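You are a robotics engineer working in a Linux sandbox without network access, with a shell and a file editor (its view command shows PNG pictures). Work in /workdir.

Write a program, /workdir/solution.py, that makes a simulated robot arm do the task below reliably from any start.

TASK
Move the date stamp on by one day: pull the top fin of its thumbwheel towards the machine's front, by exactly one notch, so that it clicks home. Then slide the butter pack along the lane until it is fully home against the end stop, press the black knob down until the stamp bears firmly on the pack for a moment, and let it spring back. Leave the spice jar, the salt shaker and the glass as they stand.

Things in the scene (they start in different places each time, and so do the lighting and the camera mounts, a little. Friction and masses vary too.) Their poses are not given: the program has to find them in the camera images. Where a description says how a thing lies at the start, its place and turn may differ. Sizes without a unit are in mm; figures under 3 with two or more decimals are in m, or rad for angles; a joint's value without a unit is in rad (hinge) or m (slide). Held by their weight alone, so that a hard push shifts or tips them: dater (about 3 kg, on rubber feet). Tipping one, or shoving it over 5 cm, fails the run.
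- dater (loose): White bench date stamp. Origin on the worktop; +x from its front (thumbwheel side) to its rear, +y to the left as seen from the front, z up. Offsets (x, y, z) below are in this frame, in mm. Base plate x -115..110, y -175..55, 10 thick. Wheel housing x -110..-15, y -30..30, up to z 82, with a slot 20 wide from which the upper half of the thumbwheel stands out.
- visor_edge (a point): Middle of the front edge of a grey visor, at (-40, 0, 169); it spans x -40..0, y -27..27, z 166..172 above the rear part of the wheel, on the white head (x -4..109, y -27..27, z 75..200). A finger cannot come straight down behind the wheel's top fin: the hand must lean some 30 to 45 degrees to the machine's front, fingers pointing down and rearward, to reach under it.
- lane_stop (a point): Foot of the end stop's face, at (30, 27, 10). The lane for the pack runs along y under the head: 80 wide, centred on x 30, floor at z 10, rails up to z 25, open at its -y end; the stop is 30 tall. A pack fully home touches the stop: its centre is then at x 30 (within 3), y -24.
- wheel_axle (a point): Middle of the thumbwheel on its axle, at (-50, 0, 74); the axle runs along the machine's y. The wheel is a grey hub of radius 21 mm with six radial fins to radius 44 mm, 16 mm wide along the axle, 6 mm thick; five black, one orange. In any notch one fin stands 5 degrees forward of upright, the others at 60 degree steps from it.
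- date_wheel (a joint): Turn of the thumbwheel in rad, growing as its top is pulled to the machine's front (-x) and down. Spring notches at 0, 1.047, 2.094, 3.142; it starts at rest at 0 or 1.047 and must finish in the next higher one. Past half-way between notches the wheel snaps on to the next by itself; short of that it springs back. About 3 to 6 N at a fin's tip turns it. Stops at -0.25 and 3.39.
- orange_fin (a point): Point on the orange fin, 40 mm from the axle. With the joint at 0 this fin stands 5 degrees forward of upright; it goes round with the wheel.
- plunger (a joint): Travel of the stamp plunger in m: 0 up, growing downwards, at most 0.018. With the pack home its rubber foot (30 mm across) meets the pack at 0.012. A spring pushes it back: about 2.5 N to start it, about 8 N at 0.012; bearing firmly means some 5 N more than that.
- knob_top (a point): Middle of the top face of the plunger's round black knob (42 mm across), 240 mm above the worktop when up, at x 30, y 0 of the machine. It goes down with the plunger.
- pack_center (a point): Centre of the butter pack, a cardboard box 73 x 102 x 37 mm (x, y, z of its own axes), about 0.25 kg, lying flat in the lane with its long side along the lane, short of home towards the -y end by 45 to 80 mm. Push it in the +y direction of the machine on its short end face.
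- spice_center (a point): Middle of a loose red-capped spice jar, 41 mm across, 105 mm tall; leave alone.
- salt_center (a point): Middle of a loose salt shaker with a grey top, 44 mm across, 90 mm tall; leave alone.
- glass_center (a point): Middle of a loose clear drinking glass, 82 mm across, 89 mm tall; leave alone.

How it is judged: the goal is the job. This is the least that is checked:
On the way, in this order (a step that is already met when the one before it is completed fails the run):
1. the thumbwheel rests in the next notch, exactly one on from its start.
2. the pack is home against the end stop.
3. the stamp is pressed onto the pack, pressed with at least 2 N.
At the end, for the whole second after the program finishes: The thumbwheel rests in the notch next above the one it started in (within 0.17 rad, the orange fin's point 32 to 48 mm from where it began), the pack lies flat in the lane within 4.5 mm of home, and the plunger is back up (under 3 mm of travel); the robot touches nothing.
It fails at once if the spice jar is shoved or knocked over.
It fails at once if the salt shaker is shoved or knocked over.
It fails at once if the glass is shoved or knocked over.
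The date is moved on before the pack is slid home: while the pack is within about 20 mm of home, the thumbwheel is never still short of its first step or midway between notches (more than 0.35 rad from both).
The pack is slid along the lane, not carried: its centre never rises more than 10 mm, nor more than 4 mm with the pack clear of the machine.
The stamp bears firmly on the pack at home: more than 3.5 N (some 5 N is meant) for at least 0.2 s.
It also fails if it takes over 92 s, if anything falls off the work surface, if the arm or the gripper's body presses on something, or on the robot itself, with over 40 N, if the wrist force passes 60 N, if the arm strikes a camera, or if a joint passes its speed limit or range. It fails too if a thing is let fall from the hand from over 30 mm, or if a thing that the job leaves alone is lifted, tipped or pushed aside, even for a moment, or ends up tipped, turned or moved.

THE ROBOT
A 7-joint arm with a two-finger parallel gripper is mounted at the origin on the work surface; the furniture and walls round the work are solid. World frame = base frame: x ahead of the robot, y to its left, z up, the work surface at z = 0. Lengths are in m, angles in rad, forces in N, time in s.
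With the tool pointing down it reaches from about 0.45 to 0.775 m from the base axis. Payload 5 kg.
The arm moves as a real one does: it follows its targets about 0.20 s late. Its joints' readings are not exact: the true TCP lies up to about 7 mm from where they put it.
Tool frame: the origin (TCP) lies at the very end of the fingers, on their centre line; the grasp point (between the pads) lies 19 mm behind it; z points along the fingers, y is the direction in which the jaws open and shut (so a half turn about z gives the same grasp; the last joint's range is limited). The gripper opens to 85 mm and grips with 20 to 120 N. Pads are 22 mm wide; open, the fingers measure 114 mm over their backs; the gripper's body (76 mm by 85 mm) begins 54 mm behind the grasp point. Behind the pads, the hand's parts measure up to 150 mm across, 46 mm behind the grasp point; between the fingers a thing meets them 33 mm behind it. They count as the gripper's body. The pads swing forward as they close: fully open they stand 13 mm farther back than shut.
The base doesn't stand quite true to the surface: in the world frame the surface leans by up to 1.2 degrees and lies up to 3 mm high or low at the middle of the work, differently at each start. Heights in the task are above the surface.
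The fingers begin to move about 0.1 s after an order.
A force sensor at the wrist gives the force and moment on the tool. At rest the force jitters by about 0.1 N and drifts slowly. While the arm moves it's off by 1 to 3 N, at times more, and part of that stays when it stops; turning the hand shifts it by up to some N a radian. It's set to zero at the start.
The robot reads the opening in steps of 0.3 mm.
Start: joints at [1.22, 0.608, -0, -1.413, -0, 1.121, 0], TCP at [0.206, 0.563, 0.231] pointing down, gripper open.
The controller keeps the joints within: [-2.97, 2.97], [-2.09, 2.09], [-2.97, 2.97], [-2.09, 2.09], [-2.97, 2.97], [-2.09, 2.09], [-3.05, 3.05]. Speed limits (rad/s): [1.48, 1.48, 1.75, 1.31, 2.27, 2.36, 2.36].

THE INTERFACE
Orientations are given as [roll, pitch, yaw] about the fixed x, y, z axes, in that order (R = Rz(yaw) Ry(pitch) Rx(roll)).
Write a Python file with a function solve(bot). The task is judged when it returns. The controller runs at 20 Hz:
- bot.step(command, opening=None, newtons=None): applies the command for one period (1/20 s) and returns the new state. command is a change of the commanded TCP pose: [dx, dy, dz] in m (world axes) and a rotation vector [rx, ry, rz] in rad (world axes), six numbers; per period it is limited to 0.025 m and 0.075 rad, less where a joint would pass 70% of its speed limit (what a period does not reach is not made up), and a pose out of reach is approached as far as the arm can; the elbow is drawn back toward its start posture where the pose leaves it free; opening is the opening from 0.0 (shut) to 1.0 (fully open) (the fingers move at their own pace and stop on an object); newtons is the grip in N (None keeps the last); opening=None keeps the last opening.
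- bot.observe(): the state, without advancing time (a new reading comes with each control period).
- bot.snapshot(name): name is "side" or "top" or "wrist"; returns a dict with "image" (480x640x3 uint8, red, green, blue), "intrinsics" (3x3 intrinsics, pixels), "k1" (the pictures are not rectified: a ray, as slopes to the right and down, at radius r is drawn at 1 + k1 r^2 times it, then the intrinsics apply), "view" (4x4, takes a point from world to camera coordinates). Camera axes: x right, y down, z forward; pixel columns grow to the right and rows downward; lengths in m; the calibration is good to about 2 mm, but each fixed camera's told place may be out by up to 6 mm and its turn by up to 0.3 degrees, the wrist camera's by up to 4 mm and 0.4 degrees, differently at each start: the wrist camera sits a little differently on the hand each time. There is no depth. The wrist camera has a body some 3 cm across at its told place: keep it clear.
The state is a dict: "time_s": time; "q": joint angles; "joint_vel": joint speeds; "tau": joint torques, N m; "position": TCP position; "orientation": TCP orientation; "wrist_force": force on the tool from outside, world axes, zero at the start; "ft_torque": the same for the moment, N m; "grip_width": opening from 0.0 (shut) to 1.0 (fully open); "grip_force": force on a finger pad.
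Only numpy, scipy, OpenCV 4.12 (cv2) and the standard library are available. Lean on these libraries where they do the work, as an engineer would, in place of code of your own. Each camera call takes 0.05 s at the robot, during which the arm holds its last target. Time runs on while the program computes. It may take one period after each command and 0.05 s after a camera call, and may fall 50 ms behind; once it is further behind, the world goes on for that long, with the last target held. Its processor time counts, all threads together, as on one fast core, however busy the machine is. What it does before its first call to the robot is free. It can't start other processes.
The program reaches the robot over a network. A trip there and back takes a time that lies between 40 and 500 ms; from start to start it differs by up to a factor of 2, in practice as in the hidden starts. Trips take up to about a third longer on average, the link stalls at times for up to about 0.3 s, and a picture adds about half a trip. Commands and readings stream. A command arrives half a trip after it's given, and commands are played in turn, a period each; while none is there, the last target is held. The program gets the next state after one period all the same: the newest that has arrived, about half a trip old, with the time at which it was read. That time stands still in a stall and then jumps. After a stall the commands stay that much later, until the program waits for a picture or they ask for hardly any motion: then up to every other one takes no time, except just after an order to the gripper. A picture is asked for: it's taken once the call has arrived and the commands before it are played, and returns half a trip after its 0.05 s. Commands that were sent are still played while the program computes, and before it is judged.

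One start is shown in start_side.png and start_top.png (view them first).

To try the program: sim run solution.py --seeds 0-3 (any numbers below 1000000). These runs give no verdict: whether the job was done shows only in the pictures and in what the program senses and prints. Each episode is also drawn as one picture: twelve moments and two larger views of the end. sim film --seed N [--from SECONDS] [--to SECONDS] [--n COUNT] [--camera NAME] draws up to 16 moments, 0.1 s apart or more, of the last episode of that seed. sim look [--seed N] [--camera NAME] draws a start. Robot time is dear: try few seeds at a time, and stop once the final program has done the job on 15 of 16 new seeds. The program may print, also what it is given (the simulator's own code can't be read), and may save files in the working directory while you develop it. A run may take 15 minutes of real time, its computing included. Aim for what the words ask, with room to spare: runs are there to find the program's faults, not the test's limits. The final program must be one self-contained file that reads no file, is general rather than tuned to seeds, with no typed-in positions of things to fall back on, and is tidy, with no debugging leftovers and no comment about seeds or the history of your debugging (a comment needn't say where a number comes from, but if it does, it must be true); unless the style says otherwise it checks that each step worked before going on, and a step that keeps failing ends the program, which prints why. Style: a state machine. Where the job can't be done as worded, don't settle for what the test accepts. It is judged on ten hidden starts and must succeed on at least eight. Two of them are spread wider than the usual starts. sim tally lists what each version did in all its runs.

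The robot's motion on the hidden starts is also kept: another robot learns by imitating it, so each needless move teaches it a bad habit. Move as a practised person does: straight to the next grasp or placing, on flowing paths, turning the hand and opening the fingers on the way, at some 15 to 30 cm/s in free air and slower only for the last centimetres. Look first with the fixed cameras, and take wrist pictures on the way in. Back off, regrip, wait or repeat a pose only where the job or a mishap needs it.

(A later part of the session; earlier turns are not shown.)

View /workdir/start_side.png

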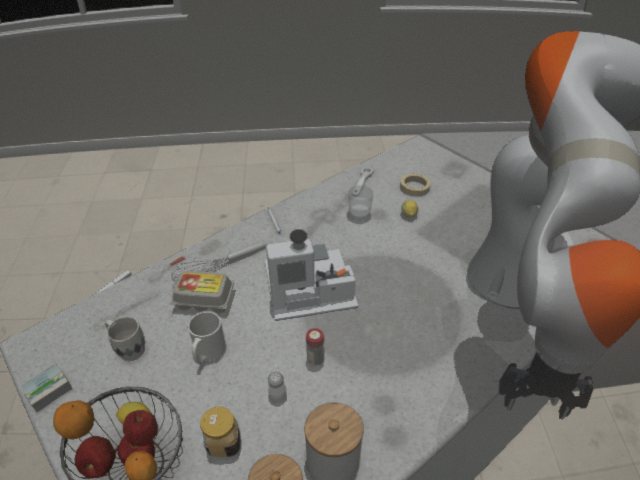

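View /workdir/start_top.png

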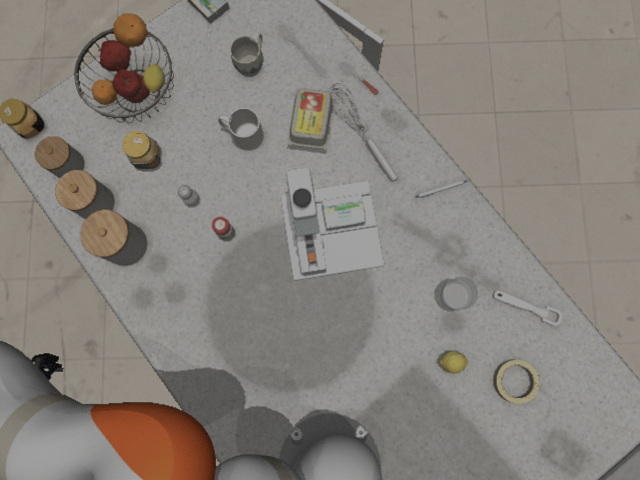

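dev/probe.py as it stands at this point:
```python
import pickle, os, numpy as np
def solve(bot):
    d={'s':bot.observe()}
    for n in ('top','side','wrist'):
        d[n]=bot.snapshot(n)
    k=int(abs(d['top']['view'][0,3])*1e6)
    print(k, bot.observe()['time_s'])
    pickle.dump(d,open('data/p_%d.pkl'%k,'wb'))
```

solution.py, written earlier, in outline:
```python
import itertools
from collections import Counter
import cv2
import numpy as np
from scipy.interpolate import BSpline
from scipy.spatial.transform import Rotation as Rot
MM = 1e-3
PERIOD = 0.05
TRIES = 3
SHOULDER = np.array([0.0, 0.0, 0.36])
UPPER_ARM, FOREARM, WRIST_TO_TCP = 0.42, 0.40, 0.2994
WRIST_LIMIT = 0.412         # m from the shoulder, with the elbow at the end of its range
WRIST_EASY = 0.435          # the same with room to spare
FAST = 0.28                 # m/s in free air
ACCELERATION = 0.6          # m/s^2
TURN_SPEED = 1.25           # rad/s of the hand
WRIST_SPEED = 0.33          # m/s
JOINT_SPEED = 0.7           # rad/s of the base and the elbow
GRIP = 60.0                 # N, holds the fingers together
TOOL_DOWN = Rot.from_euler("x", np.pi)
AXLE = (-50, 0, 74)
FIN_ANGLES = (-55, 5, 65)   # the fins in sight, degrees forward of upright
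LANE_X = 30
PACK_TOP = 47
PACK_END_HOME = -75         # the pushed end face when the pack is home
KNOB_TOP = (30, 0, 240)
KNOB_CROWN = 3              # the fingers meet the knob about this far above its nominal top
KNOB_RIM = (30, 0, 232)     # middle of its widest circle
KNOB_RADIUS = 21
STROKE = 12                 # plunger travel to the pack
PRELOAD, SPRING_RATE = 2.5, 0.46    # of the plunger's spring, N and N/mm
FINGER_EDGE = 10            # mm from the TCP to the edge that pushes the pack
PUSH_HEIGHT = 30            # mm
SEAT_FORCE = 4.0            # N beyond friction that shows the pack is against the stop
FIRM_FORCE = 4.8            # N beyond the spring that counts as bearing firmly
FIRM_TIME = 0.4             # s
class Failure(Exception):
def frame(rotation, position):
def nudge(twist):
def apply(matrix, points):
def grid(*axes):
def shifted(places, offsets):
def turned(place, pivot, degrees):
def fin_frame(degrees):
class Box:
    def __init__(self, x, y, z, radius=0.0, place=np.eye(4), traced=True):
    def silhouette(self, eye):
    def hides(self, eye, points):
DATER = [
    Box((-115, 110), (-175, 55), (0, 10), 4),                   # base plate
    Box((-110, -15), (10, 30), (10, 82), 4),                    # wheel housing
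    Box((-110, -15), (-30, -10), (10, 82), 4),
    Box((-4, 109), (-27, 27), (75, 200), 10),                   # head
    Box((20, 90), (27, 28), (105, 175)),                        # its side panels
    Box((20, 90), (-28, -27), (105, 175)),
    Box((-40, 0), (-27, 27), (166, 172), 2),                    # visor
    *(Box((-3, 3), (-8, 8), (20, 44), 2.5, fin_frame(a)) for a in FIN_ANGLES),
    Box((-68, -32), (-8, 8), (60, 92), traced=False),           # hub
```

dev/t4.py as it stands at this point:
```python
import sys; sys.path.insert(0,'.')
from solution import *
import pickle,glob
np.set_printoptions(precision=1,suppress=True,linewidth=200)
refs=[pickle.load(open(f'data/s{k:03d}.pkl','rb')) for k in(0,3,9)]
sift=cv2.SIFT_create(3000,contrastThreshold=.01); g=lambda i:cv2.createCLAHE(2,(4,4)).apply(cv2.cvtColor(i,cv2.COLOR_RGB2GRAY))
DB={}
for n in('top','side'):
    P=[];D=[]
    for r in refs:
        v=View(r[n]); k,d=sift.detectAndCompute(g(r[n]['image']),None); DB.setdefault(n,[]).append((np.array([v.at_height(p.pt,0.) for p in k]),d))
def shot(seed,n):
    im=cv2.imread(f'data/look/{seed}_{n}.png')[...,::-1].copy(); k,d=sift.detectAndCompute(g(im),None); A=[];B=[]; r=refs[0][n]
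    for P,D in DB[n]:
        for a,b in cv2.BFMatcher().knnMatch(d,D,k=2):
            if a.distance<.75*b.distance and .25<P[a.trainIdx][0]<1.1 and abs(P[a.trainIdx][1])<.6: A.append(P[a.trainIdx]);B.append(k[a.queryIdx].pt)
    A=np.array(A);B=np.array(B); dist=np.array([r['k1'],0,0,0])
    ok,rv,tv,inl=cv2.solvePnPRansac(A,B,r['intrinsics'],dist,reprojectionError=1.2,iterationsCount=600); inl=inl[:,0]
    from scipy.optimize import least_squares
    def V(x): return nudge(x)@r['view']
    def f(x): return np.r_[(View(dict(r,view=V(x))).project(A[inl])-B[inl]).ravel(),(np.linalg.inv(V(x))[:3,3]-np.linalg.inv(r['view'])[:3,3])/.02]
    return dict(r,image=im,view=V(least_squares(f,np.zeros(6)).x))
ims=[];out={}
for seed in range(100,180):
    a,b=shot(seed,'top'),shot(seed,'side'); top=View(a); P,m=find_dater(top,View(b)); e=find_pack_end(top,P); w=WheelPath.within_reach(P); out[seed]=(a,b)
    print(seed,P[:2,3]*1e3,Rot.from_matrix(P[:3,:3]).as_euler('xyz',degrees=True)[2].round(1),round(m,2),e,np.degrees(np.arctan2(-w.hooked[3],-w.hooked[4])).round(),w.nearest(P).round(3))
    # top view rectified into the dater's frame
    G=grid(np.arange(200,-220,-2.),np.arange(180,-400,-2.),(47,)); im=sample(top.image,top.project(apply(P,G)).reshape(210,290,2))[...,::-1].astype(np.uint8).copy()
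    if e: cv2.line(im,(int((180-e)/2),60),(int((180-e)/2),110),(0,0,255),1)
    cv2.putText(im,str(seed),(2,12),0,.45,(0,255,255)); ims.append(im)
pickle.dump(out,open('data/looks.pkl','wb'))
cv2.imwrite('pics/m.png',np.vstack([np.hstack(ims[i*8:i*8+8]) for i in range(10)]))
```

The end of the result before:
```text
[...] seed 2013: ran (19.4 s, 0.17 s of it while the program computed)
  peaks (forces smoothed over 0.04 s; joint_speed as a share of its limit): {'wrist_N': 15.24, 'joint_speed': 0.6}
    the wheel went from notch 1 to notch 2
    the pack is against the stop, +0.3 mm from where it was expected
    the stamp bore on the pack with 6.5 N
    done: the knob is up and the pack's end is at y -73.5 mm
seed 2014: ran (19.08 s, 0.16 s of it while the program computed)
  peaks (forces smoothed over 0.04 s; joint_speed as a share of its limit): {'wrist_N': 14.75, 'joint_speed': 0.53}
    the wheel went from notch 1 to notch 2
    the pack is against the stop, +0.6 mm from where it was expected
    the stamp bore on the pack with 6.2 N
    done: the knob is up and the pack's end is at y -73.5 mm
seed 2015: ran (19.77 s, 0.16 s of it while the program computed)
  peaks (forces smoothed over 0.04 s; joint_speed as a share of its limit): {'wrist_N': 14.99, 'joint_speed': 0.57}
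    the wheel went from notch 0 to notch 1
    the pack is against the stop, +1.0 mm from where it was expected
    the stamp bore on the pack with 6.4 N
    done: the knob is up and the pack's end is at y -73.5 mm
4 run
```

```bash
cd /workdir; sim film --seed 2011 --from 8.6 --to 9.9 --n 8 --camera wrist; sim run dev/probe.py --seeds 2011 | grep -v peaks; mv data/p_*.pkl data/s2011.pkl; cat > dev/a9.py <<'E'
import sys; sys.path.insert(0,'.')
from solution import *
import pickle
np.set_printoptions(precision=2,suppress=True,linewidth=200)
d=pickle.load(open('data/s2011.pkl','rb')); view=View(d['top']); place,m=find_dater(view,View(d['side'])); e=find_pack_end(view,place); print(place[:3,3],m,e)
ys, xs = np.arange(-190, -45), np.arange(LANE_X - 28, LANE_X + 29, 2)
points = apply(place, grid(xs, ys, (PACK_TOP,)))
logs = np.log(view.look_up(view.smooth, points) + 10)
hue = (logs - logs.mean(1, keepdims=True)).reshape(len(xs), len(ys), 3)
print(np.c_[ys,np.linalg.norm(hue.std(0), axis=1)*100][::4].T)
G=grid(np.arange(150,-150,-.4),np.arange(100,-250,-.4),(47,)); im=sample(view.image,view.project(apply(place,G)).reshape(750,875,2))[...,::-1].astype(np.uint8).copy()
cv2.line(im,(int((100-e)/.4),200),(int((100-e)/.4),400),(0,0,255),1); cv2.imwrite('pics/m.png',im)
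E
python3 dev/a9.py
```

View /workdir/pics/m.png

View /workdir/pics/part_2011_0.png

```text
picture: /workdir/pics/part_1_2011.png
seed 2011: ran (1.9 s)
  printed:
    17552 0.55
1 run
[ 0.53 -0.01  0.  ] 0.7704918032786885 -116.5
[[-190.   -186.   -182.   -178.   -174.   -170.   -166.   -162.   -158.   -154.   -150.   -146.   -142.   -138.   -134.   -130.   -126.   -122.   -118.   -114.   -110.   -106.   -102.    -98.
   -94.    -90.    -86.    -82.    -78.    -74.    -70.    -66.    -62.    -58.    -54.    -50.    -46.  ]
 [   0.31    0.27    0.24    0.19    0.28    0.35    0.42    0.15    0.19    0.23    0.27    0.3     0.32    0.16    0.17    0.36    2.23    3.1     3.67    6.81    9.32   10.04   10.24   10.22
    11.05   11.39   10.76   10.78   11.53   11.79   11.55   11.39   11.1     9.31    5.24    3.57    4.62]]
```

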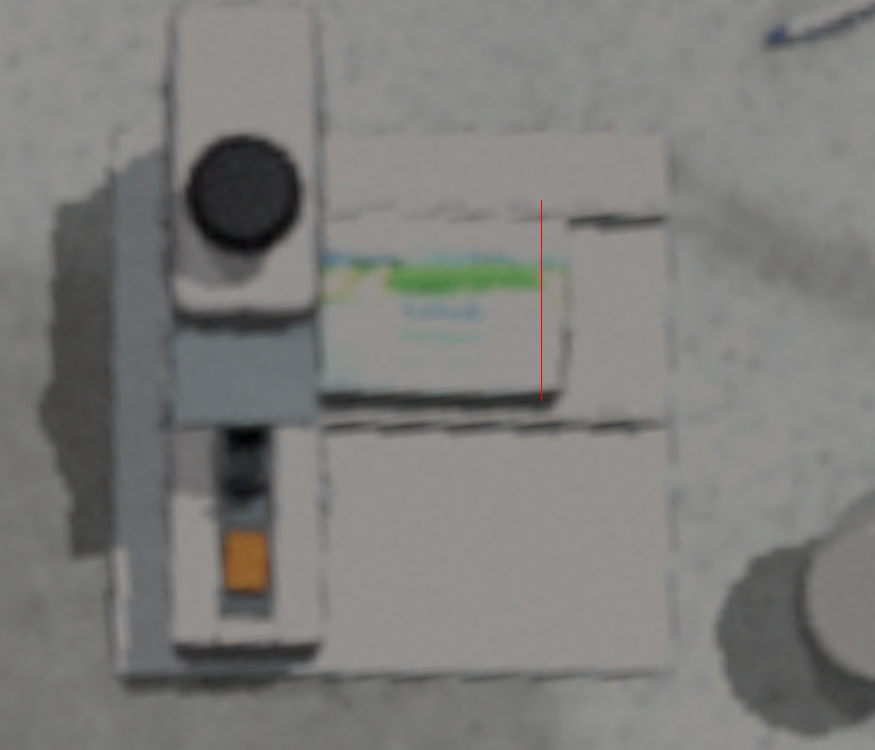

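```text
The path /workdir/pics/part_2011_0.png does not exist. Please provide a valid path.
```

```bash
cd /workdir; cat > dev/a10.py <<'E'
import sys; sys.path.insert(0,'.')
from solution import *
import pickle,glob
np.set_printoptions(precision=1,suppress=True,linewidth=220)
S={k:(a,b) for k,(a,b) in pickle.load(open('data/looks.pkl','rb')).items()}
for f in glob.glob('data/s[0-9]*.pkl'): d=pickle.load(open(f,'rb')); S[int(f[6:-4])]=(d['top'],d['side'])
ys, xs = np.arange(-190, -45), np.arange(LANE_X - 28, LANE_X + 29, 2)
def prof(view,place):
    points = apply(place, grid(xs, ys, (PACK_TOP,))); logs = np.log(view.look_up(view.smooth, points) + 10)
    hue = (logs - logs.mean(1, keepdims=True)).reshape(len(xs), len(ys), 3); seen=view.sees(points).reshape(len(xs), -1).all(0)
    g=(hue[...,1]-hue[...,0]).max(0); return np.linalg.norm(hue.std(0), axis=1)*seen,g*seen
def new(c,floor):
    r=np.correlate(np.log(c+floor),np.repeat([-.1,.1],10)); return ys[r.argmax()+10]-.5,r.max()
rows=[];PR=[]
for k,(a,b) in sorted(S.items()):
    v=View(a); P,m=find_dater(v,View(b)); c,g=prof(v,P); g=g-np.median(g[:25]); ge=ys[np.argmax(g>.5*np.percentile(g,85))]
    rows.append([k,ge,find_pack_end(v,P)-ge]+[new(c,f)[0]-ge for f in(.002,.005,.01,.02)]+[new(c,.005)[1]]); PR.append(c)
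R=np.array(rows); print('old, floors; relative to the green patch'); print(np.percentile(R[:,2:],[0,2,10,50,90,98,100],axis=0)); print(R[np.abs(R[:,2:7]-np.median(R[:,2:7],0)).max(1)>4])
for f in sorted(glob.glob('data/[rf][0-9]*.pkl')):
    d=pickle.load(open(f,'rb')); o=[]
    for n,sh,k,P in (d['shots'][4],d['shots'][-1]):
        v=View(sh,d['mount'],HAND_IN_PICTURE); T,m=refit_dater(v,P,8); c,g=prof(v,T); o.append([find_pack_end(v,T)]+[new(c,f)[0] for f in(.002,.005,.01,.02)]+[new(c,.005)[1]])
    v=View(d['shots'][0][1]); P,m=find_dater(v,View(d['shots'][1][1])); print(f,'top',new(prof(v,P)[0],.005)[0],np.array(o).ravel())
E
export OMP_NUM_THREADS=1 OPENBLAS_NUM_THREADS=1; python3 dev/a10.py
```

```text
old, floors; relative to the green patch
[[-14.5 -16.5 -16.5 -15.5 -15.5   1.3]
 [-14.5 -16.5 -15.5 -15.5 -15.5   1.4]
 [-14.5 -15.5 -15.5 -15.5 -15.5   1.7]
 [-13.5 -14.5 -14.5 -14.5 -14.5   1.9]
 [-12.5 -14.5 -13.5 -13.5 -13.5   2.1]
 [-10.5 -12.5 -12.5 -12.5 -12.4   2.1]
 [ -2.5  -3.5  -3.5  -3.5  -2.5   2.2]]
[[ 174.  -118.    -3.5   -3.5   -3.5   -3.5   -2.5    1.9]
 [2011.  -114.    -2.5  -14.5  -14.5  -13.5  -13.5    1.4]]
data/f151.pkl top -156.5 [-133.5 -133.5 -133.5 -133.5 -133.5    3.7  -72.5  -73.5  -73.5  -73.5  -73.5    2.9]
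data/r0.pkl top -135.5 [-131.5 -132.5 -131.5 -131.5 -131.5    3.1  -72.5  -73.5  -73.5  -73.5  -72.5    2.8]
data/r115.pkl top -131.5 [-131.5 -131.5 -131.5 -131.5 -131.5    3.1  -72.5  -73.5  -73.5  -73.5  -73.5    2.3]
data/r130.pkl top -153.5 [-137.5 -137.5 -137.5 -137.5 -137.5    3.9  -73.5  -74.5  -74.5  -74.5  -74.5    3. ]
data/r139.pkl top -129.5 [-125.5 -126.5 -126.5 -126.5 -125.5    3.   -73.5  -73.5  -73.5  -73.5  -73.5    2.6]
data/r179.pkl top -144.5 [-135.5 -135.5 -135.5 -135.5 -135.5    3.6  -73.5  -74.5  -74.5  -73.5  -73.5    3.1]
data/r4.pkl top -127.5 [-124.5 -125.5 -125.5 -125.5 -125.5    2.5  -73.5  -74.5  -73.5  -73.5  -73.5    2.9]
data/r5.pkl top -138.5 [-133.5 -133.5 -133.5 -133.5 -133.5    3.5  -73.5  -74.5  -74.5  -73.5  -73.5    2.9]
data/r6.pkl top -133.5 [-129.5 -134.5 -129.5 -129.5 -129.5    2.6  -73.5  -74.5  -74.5  -73.5  -73.5    2.7]
```

```bash
cd /workdir && cat solution.py && ls dev data | head -80 && cat dev/a10.py
```

```bash
cd /workdir && sim tally
```

```text
"""Date stamp: move the thumbwheel on one notch, slide the pack home, press the knob.

The dater is found with the fixed cameras, then fitted closely in wrist pictures taken on
the way. All the work is done with the shut fingertips. Hand poses are planned in the
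dater's frame as [x, y, z, tilt about x, tilt about y, spin].
"""
import itertools
from collections import Counter

import cv2
import numpy as np
from scipy.interpolate import BSpline
from scipy.spatial.transform import Rotation as Rot

MM = 1e-3
PERIOD = 0.05
TRIES = 3

# The arm
SHOULDER = np.array([0.0, 0.0, 0.36])
UPPER_ARM, FOREARM, WRIST_TO_TCP = 0.42, 0.40, 0.2994
WRIST_LIMIT = 0.412         # m from the shoulder, with the elbow at the end of its range
WRIST_EASY = 0.435          # the same with room to spare
FAST = 0.28                 # m/s in free air
ACCELERATION = 0.6          # m/s^2
TURN_SPEED = 1.25           # rad/s of the hand
WRIST_SPEED = 0.33          # m/s
JOINT_SPEED = 0.7           # rad/s of the base and the elbow
GRIP = 60.0                 # N, holds the fingers together
TOOL_DOWN = Rot.from_euler("x", np.pi)

# The dater, in mm in its own frame
AXLE = (-50, 0, 74)
FIN_ANGLES = (-55, 5, 65)   # the fins in sight, degrees forward of upright
LANE_X = 30
PACK_TOP = 47
PACK_END_HOME = -75         # the pushed end face when the pack is home
KNOB_TOP = (30, 0, 240)
KNOB_CROWN = 3              # the fingers meet the knob about this far above its nominal top
KNOB_RIM = (30, 0, 232)     # middle of its widest circle
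KNOB_RADIUS = 21
STROKE = 12                 # plunger travel to the pack
PRELOAD, SPRING_RATE = 2.5, 0.46    # of the plunger's spring, N and N/mm

# The work
FINGER_EDGE = 10            # mm from the TCP to the edge that pushes the pack
PUSH_HEIGHT = 30            # mm
SEAT_FORCE = 4.0            # N beyond friction that shows the pack is against the stop
FIRM_FORCE = 4.8            # N beyond the spring that counts as bearing firmly
FIRM_TIME = 0.4             # s


class Failure(Exception):
    """The job cannot go on."""


# ---------------------------------------------------------------- geometry

def frame(rotation, position):
    matrix = np.eye(4)
    matrix[:3, :3], matrix[:3, 3] = rotation.as_matrix(), position
    return matrix


def nudge(twist):
    return frame(Rot.from_rotvec(twist[3:]), twist[:3])


def apply(matrix, points):
    return np.asarray(points) @ matrix[:3, :3].T + matrix[:3, 3]


def grid(*axes):
    """Points in m from lists of coordinates in mm."""
    return np.array(list(itertools.product(*axes)), float) * MM


def shifted(places, offsets):
    """Every place moved by every offset."""
    moved = np.repeat(np.reshape(places, (-1, 1, 4, 4)), len(offsets), axis=1)
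    moved[..., :3, 3] += offsets
    return moved.reshape(-1, 4, 4)


def turned(place, pivot, degrees):
    """The place turned about the upright through one of its points, by each angle."""
    turns = [Rot.from_euler("z", angle, degrees=True) for angle in degrees]
    return np.array([place @ frame(turn, pivot - turn.apply(pivot)) for turn in turns])


def fin_frame(degrees):
    return frame(Rot.from_euler("y", -degrees, degrees=True), np.array(AXLE) * MM)


class Box:
    """A box with rounded edges; an untraced one only hides what is behind it."""

    def __init__(self, x, y, z, radius=0.0, place=np.eye(4), traced=True):
        limits = np.array([x, y, z]) * MM
        self.place = place @ frame(Rot.identity(), limits.mean(1))
        self.inverse = np.linalg.inv(self.place)
        self.half = np.ptp(limits, axis=1) / 2
        self.radius, self.traced = radius * MM, traced

    def silhouette(self, eye):
        """The (start, end) of each edge that bounds the box as seen from eye."""
        eye, core = apply(self.inverse, eye), self.half - self.radius
        for k, a, b in itertools.product(range(3), (1, -1), (1, -1)):
            i, j = (k + 1) % 3, (k + 2) % 3
            u, v = a * eye[i] - core[i], b * eye[j] - core[j]
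            if u * v < 0:
                ends = np.zeros((2, 3))
                ends[:, i] = a * (core[i] + self.radius * abs(v) / np.hypot(u, v))
                ends[:, j] = b * (core[j] + self.radius * abs(u) / np.hypot(u, v))
                ends[:, k] = -core[k], core[k]
                yield apply(self.place, ends)

    def hides(self, eye, points):
        eye = apply(self.inverse, eye)
        rays = apply(self.inverse, points) - eye + 1e-12
        a, b = (-self.half - eye) / rays, (self.half - eye) / rays
        enter, leave = np.minimum(a, b).max(1), np.maximum(a, b).min(1)
        return (enter < leave) & (enter < 0.995)


DATER = [
    Box((-115, 110), (-175, 55), (0, 10), 4),                   # base plate
    Box((-110, -15), (10, 30), (10, 82), 4),                    # wheel housing
    Box((-110, -15), (-30, -10), (10, 82), 4),
    Box((-4, 109), (-27, 27), (75, 200), 10),                   # head
    Box((20, 90), (27, 28), (105, 175)),                        # its side panels
    Box((20, 90), (-28, -27), (105, 175)),
    Box((-40, 0), (-27, 27), (166, 172), 2),                    # visor
    *(Box((-3, 3), (-8, 8), (20, 44), 2.5, fin_frame(a)) for a in FIN_ANGLES),
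    Box((-68, -32), (-8, 8), (60, 92), traced=False),           # hub
    Box((9, 51), (-21, 21), (200, 240), traced=False),          # knob
    Box((76, 109), (-27, 27), (10, 75), traced=False),          # column
    Box((-7, 67), (-160, 27), (10, PACK_TOP), traced=False),    # wherever the pack may be
]

# Edges of the open pads that the wrist camera sees, in the tool frame
PAD_EDGES = [np.array(edge) * [1, side, 1] * MM for side in (1, -1) for edge in (
    [(11, 44.0, -19), (11, 44.0, -50)],
    [(11, 49.1, -19), (11, 49.1, -50)],
    [(-6, 42.5, -13.2), (6, 42.5, -13.2)],
    [(-11, 42.5, -19), (-11, 42.5, -36)],
    [(10.5, 43.5, -16.1), (10.5, 48.5, -16.1)],
)]

# Where the shut hand covers the wrist picture
HAND_IN_PICTURE = np.array([[0, 430], [150, 355], [215, 345], [245, 290], [350, 290],
                            [375, 345], [430, 355], [640, 450], [640, 480], [0, 480]])


def trace(edges, eye, spacing):
    """Rows of [point, direction] along the edges, spacing (rad) apart as seen from eye."""
    rows = [np.zeros((0, 6))]
    for start, end in edges:
        a, b = start - eye, end - eye
        count = round(np.arctan2(np.linalg.norm(np.cross(a, b)), a @ b) / spacing)
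        points = start + np.outer((np.arange(count) + 0.5) / max(count, 1), b - a)
        rows.append(np.hstack([points, np.tile((b - a) / np.linalg.norm(b - a), (count, 1))]))
    return np.vstack(rows)


def dater_outline(view, place, pixels):
    """The dater's visible outline in its own frame, a point every so many pixels."""
    eye, spacing = apply(np.linalg.inv(place), view.eye), pixels / view.intrinsics[0, 0]
    parts = [trace(box.silhouette(eye) if box.traced else [], eye, spacing) for box in DATER]
    owner = np.repeat(np.arange(len(DATER)), [len(part) for part in parts])
    outline = np.vstack(parts)
    seen = view.sees(apply(place, outline[:, :3]))
    for index, box in enumerate(DATER):
        seen &= (owner == index) | ~box.hides(eye, outline[:, :3])
    return outline[seen]


# ---------------------------------------------------------------- vision

PROBE_SIZE = 1e-4
PROBES = np.array([nudge(twist) for twist in PROBE_SIZE * np.eye(7, 6, -1)])   # none, then each axis


def sample(image, pixels):
    pixels = pixels.astype(np.float32)
    return cv2.remap(image, pixels[..., 0], pixels[..., 1], cv2.INTER_LINEAR)


class View:
    """A picture with its calibration; mount corrects the camera's told place."""

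    def __init__(self, shot, mount=np.eye(4), covered=None):
        self.image = shot["image"].astype(np.float32)
        self.smooth = cv2.GaussianBlur(self.image, (0, 0), 0.7)
        self.intrinsics, self.k1 = np.array(shot["intrinsics"]), shot["k1"]
        self.matrix = mount @ shot["view"]
        self.eye = np.linalg.inv(self.matrix)[:3, 3]
        self.clear = np.zeros(self.image.shape[:2], np.uint8)
        self.clear[4:-4, 4:-4] = 1
        if covered is not None:
            cv2.fillPoly(self.clear, [covered], 0)

    def project(self, points):
        local = apply(self.matrix, points)
        slope = local[..., :2] / local[..., 2:]
        slope *= 1 + self.k1 * np.minimum((slope ** 2).sum(-1, keepdims=True), 1.5)
        return slope * self.intrinsics.diagonal()[:2] + self.intrinsics[:2, 2]

    def at_height(self, pixel, height):
        slope = cv2.undistortPoints(np.array([[pixel]], float), self.intrinsics,
                                    np.array([self.k1, 0, 0, 0]))[0, 0]
        ray = np.append(slope, 1) @ self.matrix[:3, :3]
        return self.eye + ray * (height - self.eye[2]) / ray[2]

    def look_up(self, image, points):
        return sample(image, self.project(points)[None])[0]

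    def sees(self, points):
        return self.look_up(self.clear, points) > 0

    def draw(self, places, outline):
        """Pixels and edge normals of an outline, for one place or a stack of them."""
        turns = np.swapaxes(places[..., :3, :3], -1, -2)
        points = outline[:, :3] @ turns + places[..., None, :3, 3]
        pixels = self.project(points)
        along = self.project(points + MM * outline[:, 3:] @ turns) - pixels
        return pixels, along[..., ::-1] * [1, -1] / np.linalg.norm(along, axis=-1, keepdims=True)


def best_places(view, outline, places, blur):
    """The places, in the order of how well the outline lies along the picture's edges."""
    shade = cv2.GaussianBlur(np.log(view.image.mean(2) + 25), (0, 0), blur)
    pixels, normals = view.draw(places, outline)
    slope = sample(np.dstack(np.gradient(shade)[::-1]) * blur, pixels)
    across = np.abs((slope * normals).sum(-1))
    along = np.abs(slope[..., 0] * normals[..., 1] - slope[..., 1] * normals[..., 0])
    return places[np.argsort(-(np.maximum(across - along, 0) / (across + 0.03)).mean(1))]


def nearest_edges(image, pixels, normals, window):
    """Offset along each normal of the likeliest edge, and how much it can be trusted."""
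    offsets = np.arange(-window - 1, window + 1.01, 0.5)
    profile = sample(image, pixels[:, None] + offsets[:, None] * normals[:, None])
    slope = np.linalg.norm(profile[:, 2:] - profile[:, :-2], axis=2)
    before, here, after, offsets = slope[:, :-2], slope[:, 1:-1], slope[:, 2:], offsets[2:-2]
    peaks = (here >= before) & (here > after)
    score = peaks * np.sqrt(here) * np.exp(-(offsets / window) ** 2)
    best = np.arange(len(pixels)), score.argmax(1)
    a, b, c = before[best], here[best], after[best]
    fraction = np.clip((a - c) / np.minimum(a - 2 * b + c, -1e-6), -1, 1)
    return offsets[best[1]] + 0.25 * fraction, peaks[best] * np.clip((b - 3) / 10, 0, 1)


def fit_place(view, outline, place, freedom, windows):
    """Draws the outline onto the picture's edges, with freedom as the prior on the twist.

    Returns the place and the share of the outline that lies on an edge.
    """
    prior, total = np.diag(1 / np.square(freedom)), np.zeros(6)
    for window in windows:
        pixels, normals = view.draw(place @ PROBES, outline)
        offsets, trust = nearest_edges(view.smooth, pixels[0], normals[0], window)
        jacobian = ((pixels[1:] - pixels[0]) * normals[0]).sum(-1).T / PROBE_SIZE
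        twist = np.zeros(6)
        for _ in range(4):
            weights = trust / (1 + (3 * (offsets - jacobian @ twist) / window) ** 2) ** 2
            weighted = jacobian.T * weights
            twist = np.linalg.solve(weighted @ jacobian + prior, weighted @ offsets - prior @ total)
        place, total = place @ nudge(twist), total + twist
    return place, np.mean((trust > 0.2) & (np.abs(offsets - jacobian @ twist) < 1.0))


def best_fit(view, outline, places, freedom, windows):
    fits = [fit_place(view, outline, place, freedom, windows) for place in places]
    return max(fits, key=lambda fit: fit[1])


def dark_discs(view, radius):
    """At each pixel, how much darker a disc is than the ring round it."""
    span = np.arange(-round(1.6 * radius), round(1.6 * radius) + 1)
    distance = np.hypot(*np.meshgrid(span, span)) / radius
    disc, ring = distance < 0.85, (distance > 1.15) & (distance < 1.55)
    return cv2.filter2D(np.log(view.image.max(2) + 12), -1, ring / ring.sum() - disc / disc.sum())


def find_dater(top, side):
    """The knob is the black disc that both cameras see at its height; the outline gives the turn."""
    knob = np.array(KNOB_TOP) * MM
    in_top = dark_discs(top, 10)
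    in_side = cv2.dilate(dark_discs(side, 9), np.ones((15, 15)))
    peaks = np.argwhere((in_top == cv2.dilate(in_top, np.ones((15, 15)))) & (in_top > 0.2))
    if not len(peaks):
        return None, 0.0
    spots = np.array([top.at_height(peak[::-1], knob[2]) for peak in peaks])
    spot = spots[np.minimum(in_top[tuple(peaks.T)], side.look_up(in_side, spots)).argmax()]
    places = turned(frame(Rot.identity(), spot - knob), knob, np.arange(-48, 49, 1.5))
    outline = dater_outline(top, places[len(places) // 2], 5)
    places = best_places(top, outline, shifted(places, grid((-4, 0, 4), (-4, 0, 4), (0,))), 1.2)
    freedom = [0.01, 0.01, 0.001, 0.006, 0.006, 0.03]
    return best_fit(top, dater_outline(top, places[0], 3), places[:6], freedom, (4, 3, 2, 2))


def refit_dater(view, place, reach):
    """The dater's place in a wrist picture, searched within reach (mm) of where it was."""
    across = np.arange(-reach, reach + 1, 4)
    places = turned(place, np.array(AXLE) * MM, (-2.5, 0, 2.5))
    places = shifted(places, grid(across, across, range(-10, 11, 5)))
    places = best_places(view, dater_outline(view, place, 18), places, 3.0)
    freedom = [0.01, 0.01, 0.01, 0.012, 0.012, 0.03]
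    outline = dater_outline(view, places[0], 10)
    place, _ = best_fit(view, outline, places[:8], freedom, (12, 9, 6, 4, 3, 2))
    return fit_place(view, dater_outline(view, place, 4), place, freedom, (4, 3, 3, 2, 2))


def find_mount(view, tool):
    """The correction to the wrist camera's told place that puts the open pads where they are."""
    outline = trace(PAD_EDGES, apply(np.linalg.inv(tool), view.eye), 0.006)
    span = np.arange(-4.5, 5, 1.5)
    places = best_places(view, outline, shifted(tool, grid(span, span, span)), 2.0)
    place, match = best_fit(view, outline, places[:4], [0.004] * 3 + [0.003] * 3, (5, 4, 3, 2, 2))
    return view.matrix @ place @ np.linalg.inv(view.matrix @ tool), match


def wheel_notch(view, place):
    """0 with the orange fin on top, 1 with it in front, 2 with it gone on into the housing."""
    for notch, degrees in enumerate(FIN_ANGLES[1:]):
        points = apply(place @ fin_frame(degrees), grid((0,), range(-4, 5, 2), (36, 38, 40)))
        red, green, blue = view.look_up(view.image, points).T
        if np.mean((red > green) & (red > 1.5 * blue + 12)) > 0.4:
            return notch
    return 2


def knob_is_up(view, place):
    """Whether the black knob's rim is seen nearer the top of its stroke than the bottom."""
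< truncated lines 336-459 >
... move(self, legs, limit=15.0):
        """Follows the legs; gives way and returns False if the force jumps by over limit."""
        for to in timed(self.place, self.commanded(), legs):
            self.step(to)
            if np.linalg.norm(self.force() - self.force(4, ago=12)) > limit:
                self.move([(self.measured(), FAST)], np.inf)
                return False
        return True

    def creep(self, axis, goal, stride, lead):
        """One period's stride towards goal along an axis (all in mm).

        The command stays within lead of the last reading, so a late link can't add to the force.
        """
        to = self.commanded()
        gap = goal - to[axis] / MM
        room = lead - np.sign(gap) * (to[axis] - self.measured()[axis]) / MM
        to[axis] += np.sign(gap) * np.clip(room, 0, min(stride, abs(gap))) * MM
        self.step(to)

    def catch_up(self):
        """If the arm has stopped short of its commands, carries on from where it really is."""
        self.state = self.bot.observe()
        for _ in periods(1.5):
            if np.linalg.norm(self.state["position"] - self.target[:3, 3]) < 2 * MM:
                return
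            self.step(self.commanded())
        self.target = self.tool()


class WheelPath:
    """The way in behind the top fin, the pull, and the way out.

    With the hand leaning straight to the front the wrist would mostly be nearer the shoulder
    than the elbow allows, so it leans to the left as well and passes under the visor's corner.
    """

    def __init__(self, towards):
        lean = np.interp(towards, (70, 100), (47, 53))
        spin = np.interp(towards, (70, 100), (-75, -58))
        start = np.interp(towards, (60, 110), (-27, -36))

        def leaning(x, y, z, swing):
            return pose(x, y, z, lean, towards + swing, spin)

        self.hooked = leaning(start, 7.5, 108, 0)
        self.standoff = behind(self.hooked, 100 * MM)
        self.approach = [(behind(self.standoff, 30 * MM) + [0, 0, 25 * MM, 0, 0, 0], FAST),
                         (self.standoff, 0.2)]
        self.way_in = [(behind(self.hooked, 50 * MM), 0.18), (behind(self.hooked, 20 * MM), 0.06),
                       (self.hooked, 0.05)]
        # The pull sinks with the fin's tip, so that friction presses the dater down, not up.
        self.pull = [(leaning(start - 14, 7.5, 107, 0), 0.045),
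                     (leaning(start - 27, 10.5, 100.5, 1), 0.05),
                     (leaning(start - 39, 12, 96, 3), 0.06),
                     (leaning(-86, 12, 105, 6), 0.1),
                     (pose(-84, 26, 165, lean - 9, min(towards + 20, 115), spin - 7), FAST),
                     (pose(-55, 0, 215), FAST)]

    def nearest(self, place):
        """The least distance from the wrist to the shoulder along the path."""
        poses = np.vstack([[self.standoff], curve([self.hooked] + [p for p, _ in self.pull])])
        return np.linalg.norm(from_shoulder(place, poses), axis=1).min()

    @classmethod
    def within_reach(cls, place):
        """The path that leans most to the front, of those the arm can follow."""
        paths = [cls(towards) for towards in range(65, 111, 5)]
        best = max(paths, key=lambda path: min(path.nearest(place), WRIST_EASY))
        if best.nearest(place) < WRIST_LIMIT:
            raise Failure("the wheel is too near the robot's base to be reached")
        return best


class LanePath:
    """The way down behind the pack, along the lane, and out again.

    The hand comes down nearly upright, so that it hardly overhangs the lane's end, and leans
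    away as it nears the head. Fore and aft it leans so as to keep the wrist in easy reach.
    """

    HOME = PACK_END_HOME - FINGER_EDGE

    def __init__(self, place):
        distance = np.linalg.norm(apply(place, np.array([LANE_X, -130, 0]) * MM))
        self.rearward = np.interp(distance, (0.48, 0.70), (8, -6))

    def at(self, y, z=PUSH_HEIGHT):
        outward = np.interp(y, (-165, -95), (5, 12))
        return np.r_[np.array([LANE_X, y, z]) * MM, np.radians([outward, self.rearward, -90])]

    def push(self, pack_end):
        """Ends with the pack all but home."""
        start = pack_end - FINGER_EDGE - 12
        return [(self.at(start, 190), FAST), (self.at(start, 58), 0.16), (self.at(start), 0.07),
                (self.at(start + 14), 0.08), (self.at(self.HOME - 1.5), 0.06)]

    def way_out(self, start):
        """Off the pack and up beside the head to the height of the knob."""
        y = start[1] / MM - 12
        return [(self.at(y), 0.1), (self.at(y, 55), 0.2), (self.at(y, 110), FAST),
                (over_knob(50, -85), FAST)]


def over_knob(height, y=0):
    return pose(KNOB_TOP[0], KNOB_TOP[1] + y, KNOB_TOP[2] + KNOB_CROWN + height)


def touch_height(readings):
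    """Where the plunger's preload was met, from (height, force) readings; None before that."""
    if len(readings) < 4:
        return None
    heights, loads = np.transpose(readings)
    if loads[-1] - np.median(loads[:3]) < PRELOAD:
        return None
    last_free = np.diff(loads).argmax()
    sunk = max(loads[last_free + 1] - loads[last_free] - PRELOAD, 0) / SPRING_RATE
    return min(heights[last_free] - 0.4, heights[last_free + 1] + sunk + 0.6)


# ---------------------------------------------------------------- the job

class Job:
    """The state machine: each state does one step, checks it and returns the next state."""

    def __init__(self, bot):
        self.bot, self.arm = bot, Arm(bot)
        self.setbacks = Counter()
        self.mount = self.wheel = self.lane = self.first_notch = self.pack_end = None
        self.stroke_end = self.spring_force = None

    def run(self):
        state = self.locate
        while state:
            state = state()

    def again(self, state, why):
        self.setbacks[state.__name__] += 1
        if self.setbacks[state.__name__] >= TRIES:
            raise Failure(why)
        print(f"{why}; trying again")
        return state

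    def look(self, reach=8):
        """Takes a wrist picture and refits the dater in it."""
        for attempt in range(TRIES):
            view = View(self.bot.snapshot("wrist"), self.mount, HAND_IN_PICTURE)
            place, match = refit_dater(view, self.arm.place, reach + 8 * attempt)
            if match > 0.5:
                self.arm.place = place
                self.arm.catch_up()
                return view
        raise Failure("the dater can't be made out in the wrist picture")

    def locate(self):
        top, side, wrist = (View(self.bot.snapshot(name)) for name in ("top", "side", "wrist"))
        place, match = find_dater(top, side)
        if match < 0.45:
            return self.again(self.locate, "the dater was not found")
        self.pack_end = find_pack_end(top, place)
        if self.pack_end is None:
            return self.again(self.locate, "the pack was not found in the lane")
        self.mount, match = find_mount(wrist, self.arm.tool())
        if match < 0.5:
            return self.again(self.locate, "the pads were not found in the wrist picture")
        self.arm.place = place
        self.wheel, self.lane = WheelPath.within_reach(place), LanePath(place)
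        return self.approach_wheel

    def approach_wheel(self):
        if not self.arm.move(self.wheel.approach):
            raise Failure("the hand met something on its way to the wheel")
        view = self.look(reach=20)
        notch = wheel_notch(view, self.arm.place)
        if self.first_notch is None:
            if notch > 1:
                raise Failure("the orange fin is in neither starting notch")
            self.first_notch = notch
        if notch == self.first_notch:
            return self.turn_wheel
        self.arm.move(self.wheel.pull[-1:])
        return self.check_wheel

    def turn_wheel(self):
        if self.arm.move(self.wheel.way_in, 10.0) and self.arm.move(self.wheel.pull, 20.0):
            return self.check_wheel
        self.arm.move([(behind(self.arm.commanded(), 60 * MM), 0.1)], np.inf)
        return self.again(self.approach_wheel, "the fingers were blocked at the wheel")

    def check_wheel(self):
        view = self.look()
        notch = wheel_notch(view, self.arm.place)
        if notch == self.first_notch:
            return self.again(self.approach_wheel, "the wheel sprang back")
        if notch != self.first_notch + 1:
            raise Failure(f"the wheel went from notch {self.first_notch} to notch {notch}")
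        print(f"the wheel went from notch {self.first_notch} to notch {notch}")
        return self.push_pack

    def push_pack(self):
        return self.seat_pack if self.arm.move(self.lane.push(self.pack_end)) else self.leave_lane

    def seat_pack(self):
        arm = self.arm
        sliding = arm.force(4)[1]
        for _ in periods(4):
            arm.creep(1, LanePath.HOME + 8, stride=0.3, lead=1.3)
            if sliding - arm.force()[1] > SEAT_FORCE:
                short = LanePath.HOME - arm.measured()[1] / MM
                if short > 4:
                    break
                print(f"the pack is against the stop, {-short:+.1f} mm from where it was expected")
                return self.approach_knob
        return self.leave_lane

    def leave_lane(self):
        self.arm.move(self.lane.way_out(self.arm.commanded()) + [(over_knob(30, -60), FAST)], np.inf)
        view = self.look(reach=16)
        self.pack_end = find_pack_end(view, self.arm.place) or self.pack_end
        return self.again(self.push_pack, "the pack did not come home")

    def approach_knob(self):
        start = self.arm.commanded()
        way = self.lane.way_out(start) if start[2] < PACK_TOP * MM else []
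        if not self.arm.move(way + [(over_knob(36), 0.16), (over_knob(4), 0.06)], 25.0):
            raise Failure("the hand met something on its way to the knob")
        return self.press_knob

    def press_knob(self):
        """Takes the stamp down to the pack, one stroke below where the fingers meet the knob."""
        arm, crown = self.arm, KNOB_TOP[2] + KNOB_CROWN
        readings, top = [], None
        for _ in periods(4):
            arm.creep(2, crown - STROKE + 2 if top is None else top - STROKE, stride=1.1, lead=7)
            height, load = arm.measured()[2] / MM, arm.force(1)[2]
            if height < crown + 12:
                readings.append((height, load))
            if top is None:
                top = touch_height(readings)
            elif height < top - STROKE + 0.9 or load > readings[0][1] + 12:
                self.stroke_end = top - STROKE
                self.spring_force = np.median([force + SPRING_RATE * (z - self.stroke_end)
                                               for z, force in readings if z < top - 1])
                return self.bear_on_pack
        return self.retry_stamp

    def bear_on_pack(self):
        """The arm is stiff, so the last of the way is made by force, in hundredths of a mm."""
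        arm, firm = self.arm, 0.0
        for _ in periods(8):
            load = arm.force()[2] - self.spring_force
            to = arm.commanded()
            to[2] -= np.interp(load, (1, 2, 5.5, 7, 13), (0.03, 0.01, 0.005, 0, -0.04)) * MM
            arm.step(to)
            firm = firm + PERIOD if load > FIRM_FORCE else 0.0
            if firm > FIRM_TIME:
                print(f"the stamp bore on the pack with {load:.1f} N")
                self.release_knob()
                return self.check_result
            if arm.measured()[2] / MM < self.stroke_end - 4:
                break
        return self.retry_stamp

    def release_knob(self):
        self.arm.move([(over_knob(0), 0.07), (over_knob(30), 0.2)], np.inf)

    def retry_stamp(self):
        self.release_knob()
        self.look()
        return self.again(self.approach_knob, "the stamp did not bear on the pack")

    def check_result(self):
        view = self.look()
        pack_end = find_pack_end(view, self.arm.place)
        if pack_end is None:
            return self.again(self.check_result, "the pack can't be seen")
        if pack_end < PACK_END_HOME - 3:
            self.pack_end = pack_end
            self.arm.move([(over_knob(30, -85), FAST)])
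            return self.again(self.push_pack, "the pack has left the stop")
        if not knob_is_up(view, self.arm.place):
            return self.again(self.check_result, "the knob has not sprung back")
        print(f"done: the knob is up and the pack's end is at y {pack_end:.1f} mm")
        return None


def solve(bot):
    try:
        Job(bot).run()
    except Failure as failure:
        print(f"stopped: {failure}")
data:
ex_491.pkl
f151.pkl
last.log
log1
look
looks.pkl
r0.pkl
r115.pkl
r130.pkl
r139.pkl
r179.pkl
r4.pkl
r5.pkl
r6.pkl
s000.pkl
s001.pkl
s002.pkl
s003.pkl
s004.pkl
s005.pkl
s006.pkl
s007.pkl
s008.pkl
s009.pkl
s010.pkl
s011.pkl
s012.pkl
s013.pkl
s2011.pkl
touch.pkl

dev:
a1.py
a10.py
a2.py
a3.py
a4.py
a5.py
a6.py
a7.py
a8.py
a9.py
explore.py
faults.py
geo.py
geo2.py
geo3.py
geo4.py
go.sh
knobdown.py
logged.py
m.py
mk.py
moved.py
probe.py
shots.py
show.py
t1.py
t2.py
t3.py
t4.py
t5.py
touch.py
v0.py
v1.py
vis.py
wrap.py
import sys; sys.path.insert(0,'.')
from solution import *
import pickle,glob
np.set_printoptions(precision=1,suppress=True,linewidth=220)
S={k:(a,b) for k,(a,b) in pickle.load(open('data/looks.pkl','rb')).items()}
for f in glob.glob('data/s[0-9]*.pkl'): d=pickle.load(open(f,'rb')); S[int(f[6:-4])]=(d['top'],d['side'])
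ys, xs = np.arange(-190, -45), np.arange(LANE_X - 28, LANE_X + 29, 2)
def prof(view,place):
    points = apply(place, grid(xs, ys, (PACK_TOP,))); logs = np.log(view.look_up(view.smooth, points) + 10)
    hue = (logs - logs.mean(1, keepdims=True)).reshape(len(xs), len(ys), 3); seen=view.sees(points).reshape(len(xs), -1).all(0)
    g=(hue[...,1]-hue[...,0]).max(0); return np.linalg.norm(hue.std(0), axis=1)*seen,g*seen
def new(c,floor):
    r=np.correlate(np.log(c+floor),np.repeat([-.1,.1],10)); return ys[r.argmax()+10]-.5,r.max()
rows=[];PR=[]
for k,(a,b) in sorted(S.items()):
    v=View(a); P,m=find_dater(v,View(b)); c,g=prof(v,P); g=g-np.median(g[:25]); ge=ys[np.argmax(g>.5*np.percentile(g,85))]
    rows.append([k,ge,find_pack_end(v,P)-ge]+[new(c,f)[0]-ge for f in(.002,.005,.01,.02)]+[new(c,.005)[1]]); PR.append(c)
R=np.array(rows); print('old, floors; relative to the green patch'); print(np.percentile(R[:,2:],[0,2,10,50,90,98,100],axis=0)); print(R[np.abs(R[:,2:7]-np.median(R[:,2:7],0)).max(1)>4])
for f in sorted(glob.glob('data/[rf][0-9]*.pkl')):
    d=pickle.load(open(f,'rb')); o=[]
    for n,sh,k,P in (d['shots'][4],d['shots'][-1]):
        v=View(sh,d['mount'],HAND_IN_PICTURE); T,m=refit_dater(v,P,8); c,g=prof(v,T); o.append([find_pack_end(v,T)]+[new(c,f)[0] for f in(.002,.005,.01,.02)]+[new(c,.005)[1]])
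    v=View(d['shots'][0][1]); P,m=find_dater(v,View(d['shots'][1][1])); print(f,'top',new(prof(v,P)[0],.005)[0],np.array(o).ravel())
```

```text
version 1, dev/probe.py: 2 runs, on seeds 0-1; peak wrist force 0 N, highest fall 0 mm, largest shift of a thing to be left alone 0 mm
version 2, dev/probe.py: 13 runs, on seeds 2-13,2011; peak wrist force 0 N, highest fall 0 mm, largest shift of a thing to be left alone 1 mm
version 3, dev/explore.py: 1 runs, on seeds 11; peak wrist force 2 N, highest fall 0 mm, largest shift of a thing to be left alone 0 mm
version 4, dev/logged.py: 1 runs, on seeds 0; peak wrist force 33 N, highest fall 0 mm, largest shift of a thing to be left alone 3 mm
version 5, dev/logged.py: 3 runs, on seeds 4-6; peak wrist force 18 N, highest fall 0 mm, largest shift of a thing to be left alone 4 mm
version 6, dev/touch.py: 1 runs, on seeds 0; peak wrist force 41 N, highest fall 0 mm, largest shift of a thing to be left alone 0 mm
version 7, dev/touch.py: 1 runs, on seeds 0; peak wrist force 44 N, highest fall 0 mm, largest shift of a thing to be left alone 0 mm
version 8, dev/logged.py: 1 runs, on seeds 5; peak wrist force 17 N, highest fall 0 mm, largest shift of a thing to be left alone 0 mm
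version 9, dev/knobdown.py: 1 runs, on seeds 115; peak wrist force 21 N, highest fall 0 mm, largest shift of a thing to be left alone 1 mm
version 10, dev/logged.py: 3 runs, on seeds 130,139,179; peak wrist force 19 N, highest fall 0 mm, largest shift of a thing to be left alone 1 mm
version 11, dev/faults.py: 1 runs, on seeds 151; peak wrist force 15 N, highest fall 0 mm, largest shift of a thing to be left alone 1 mm
version 12, solution.py as it stands: 16 runs, on seeds 2000-2015; peak wrist force 63 N, highest fall 0 mm, largest shift of a thing to be left alone 3 mm
```

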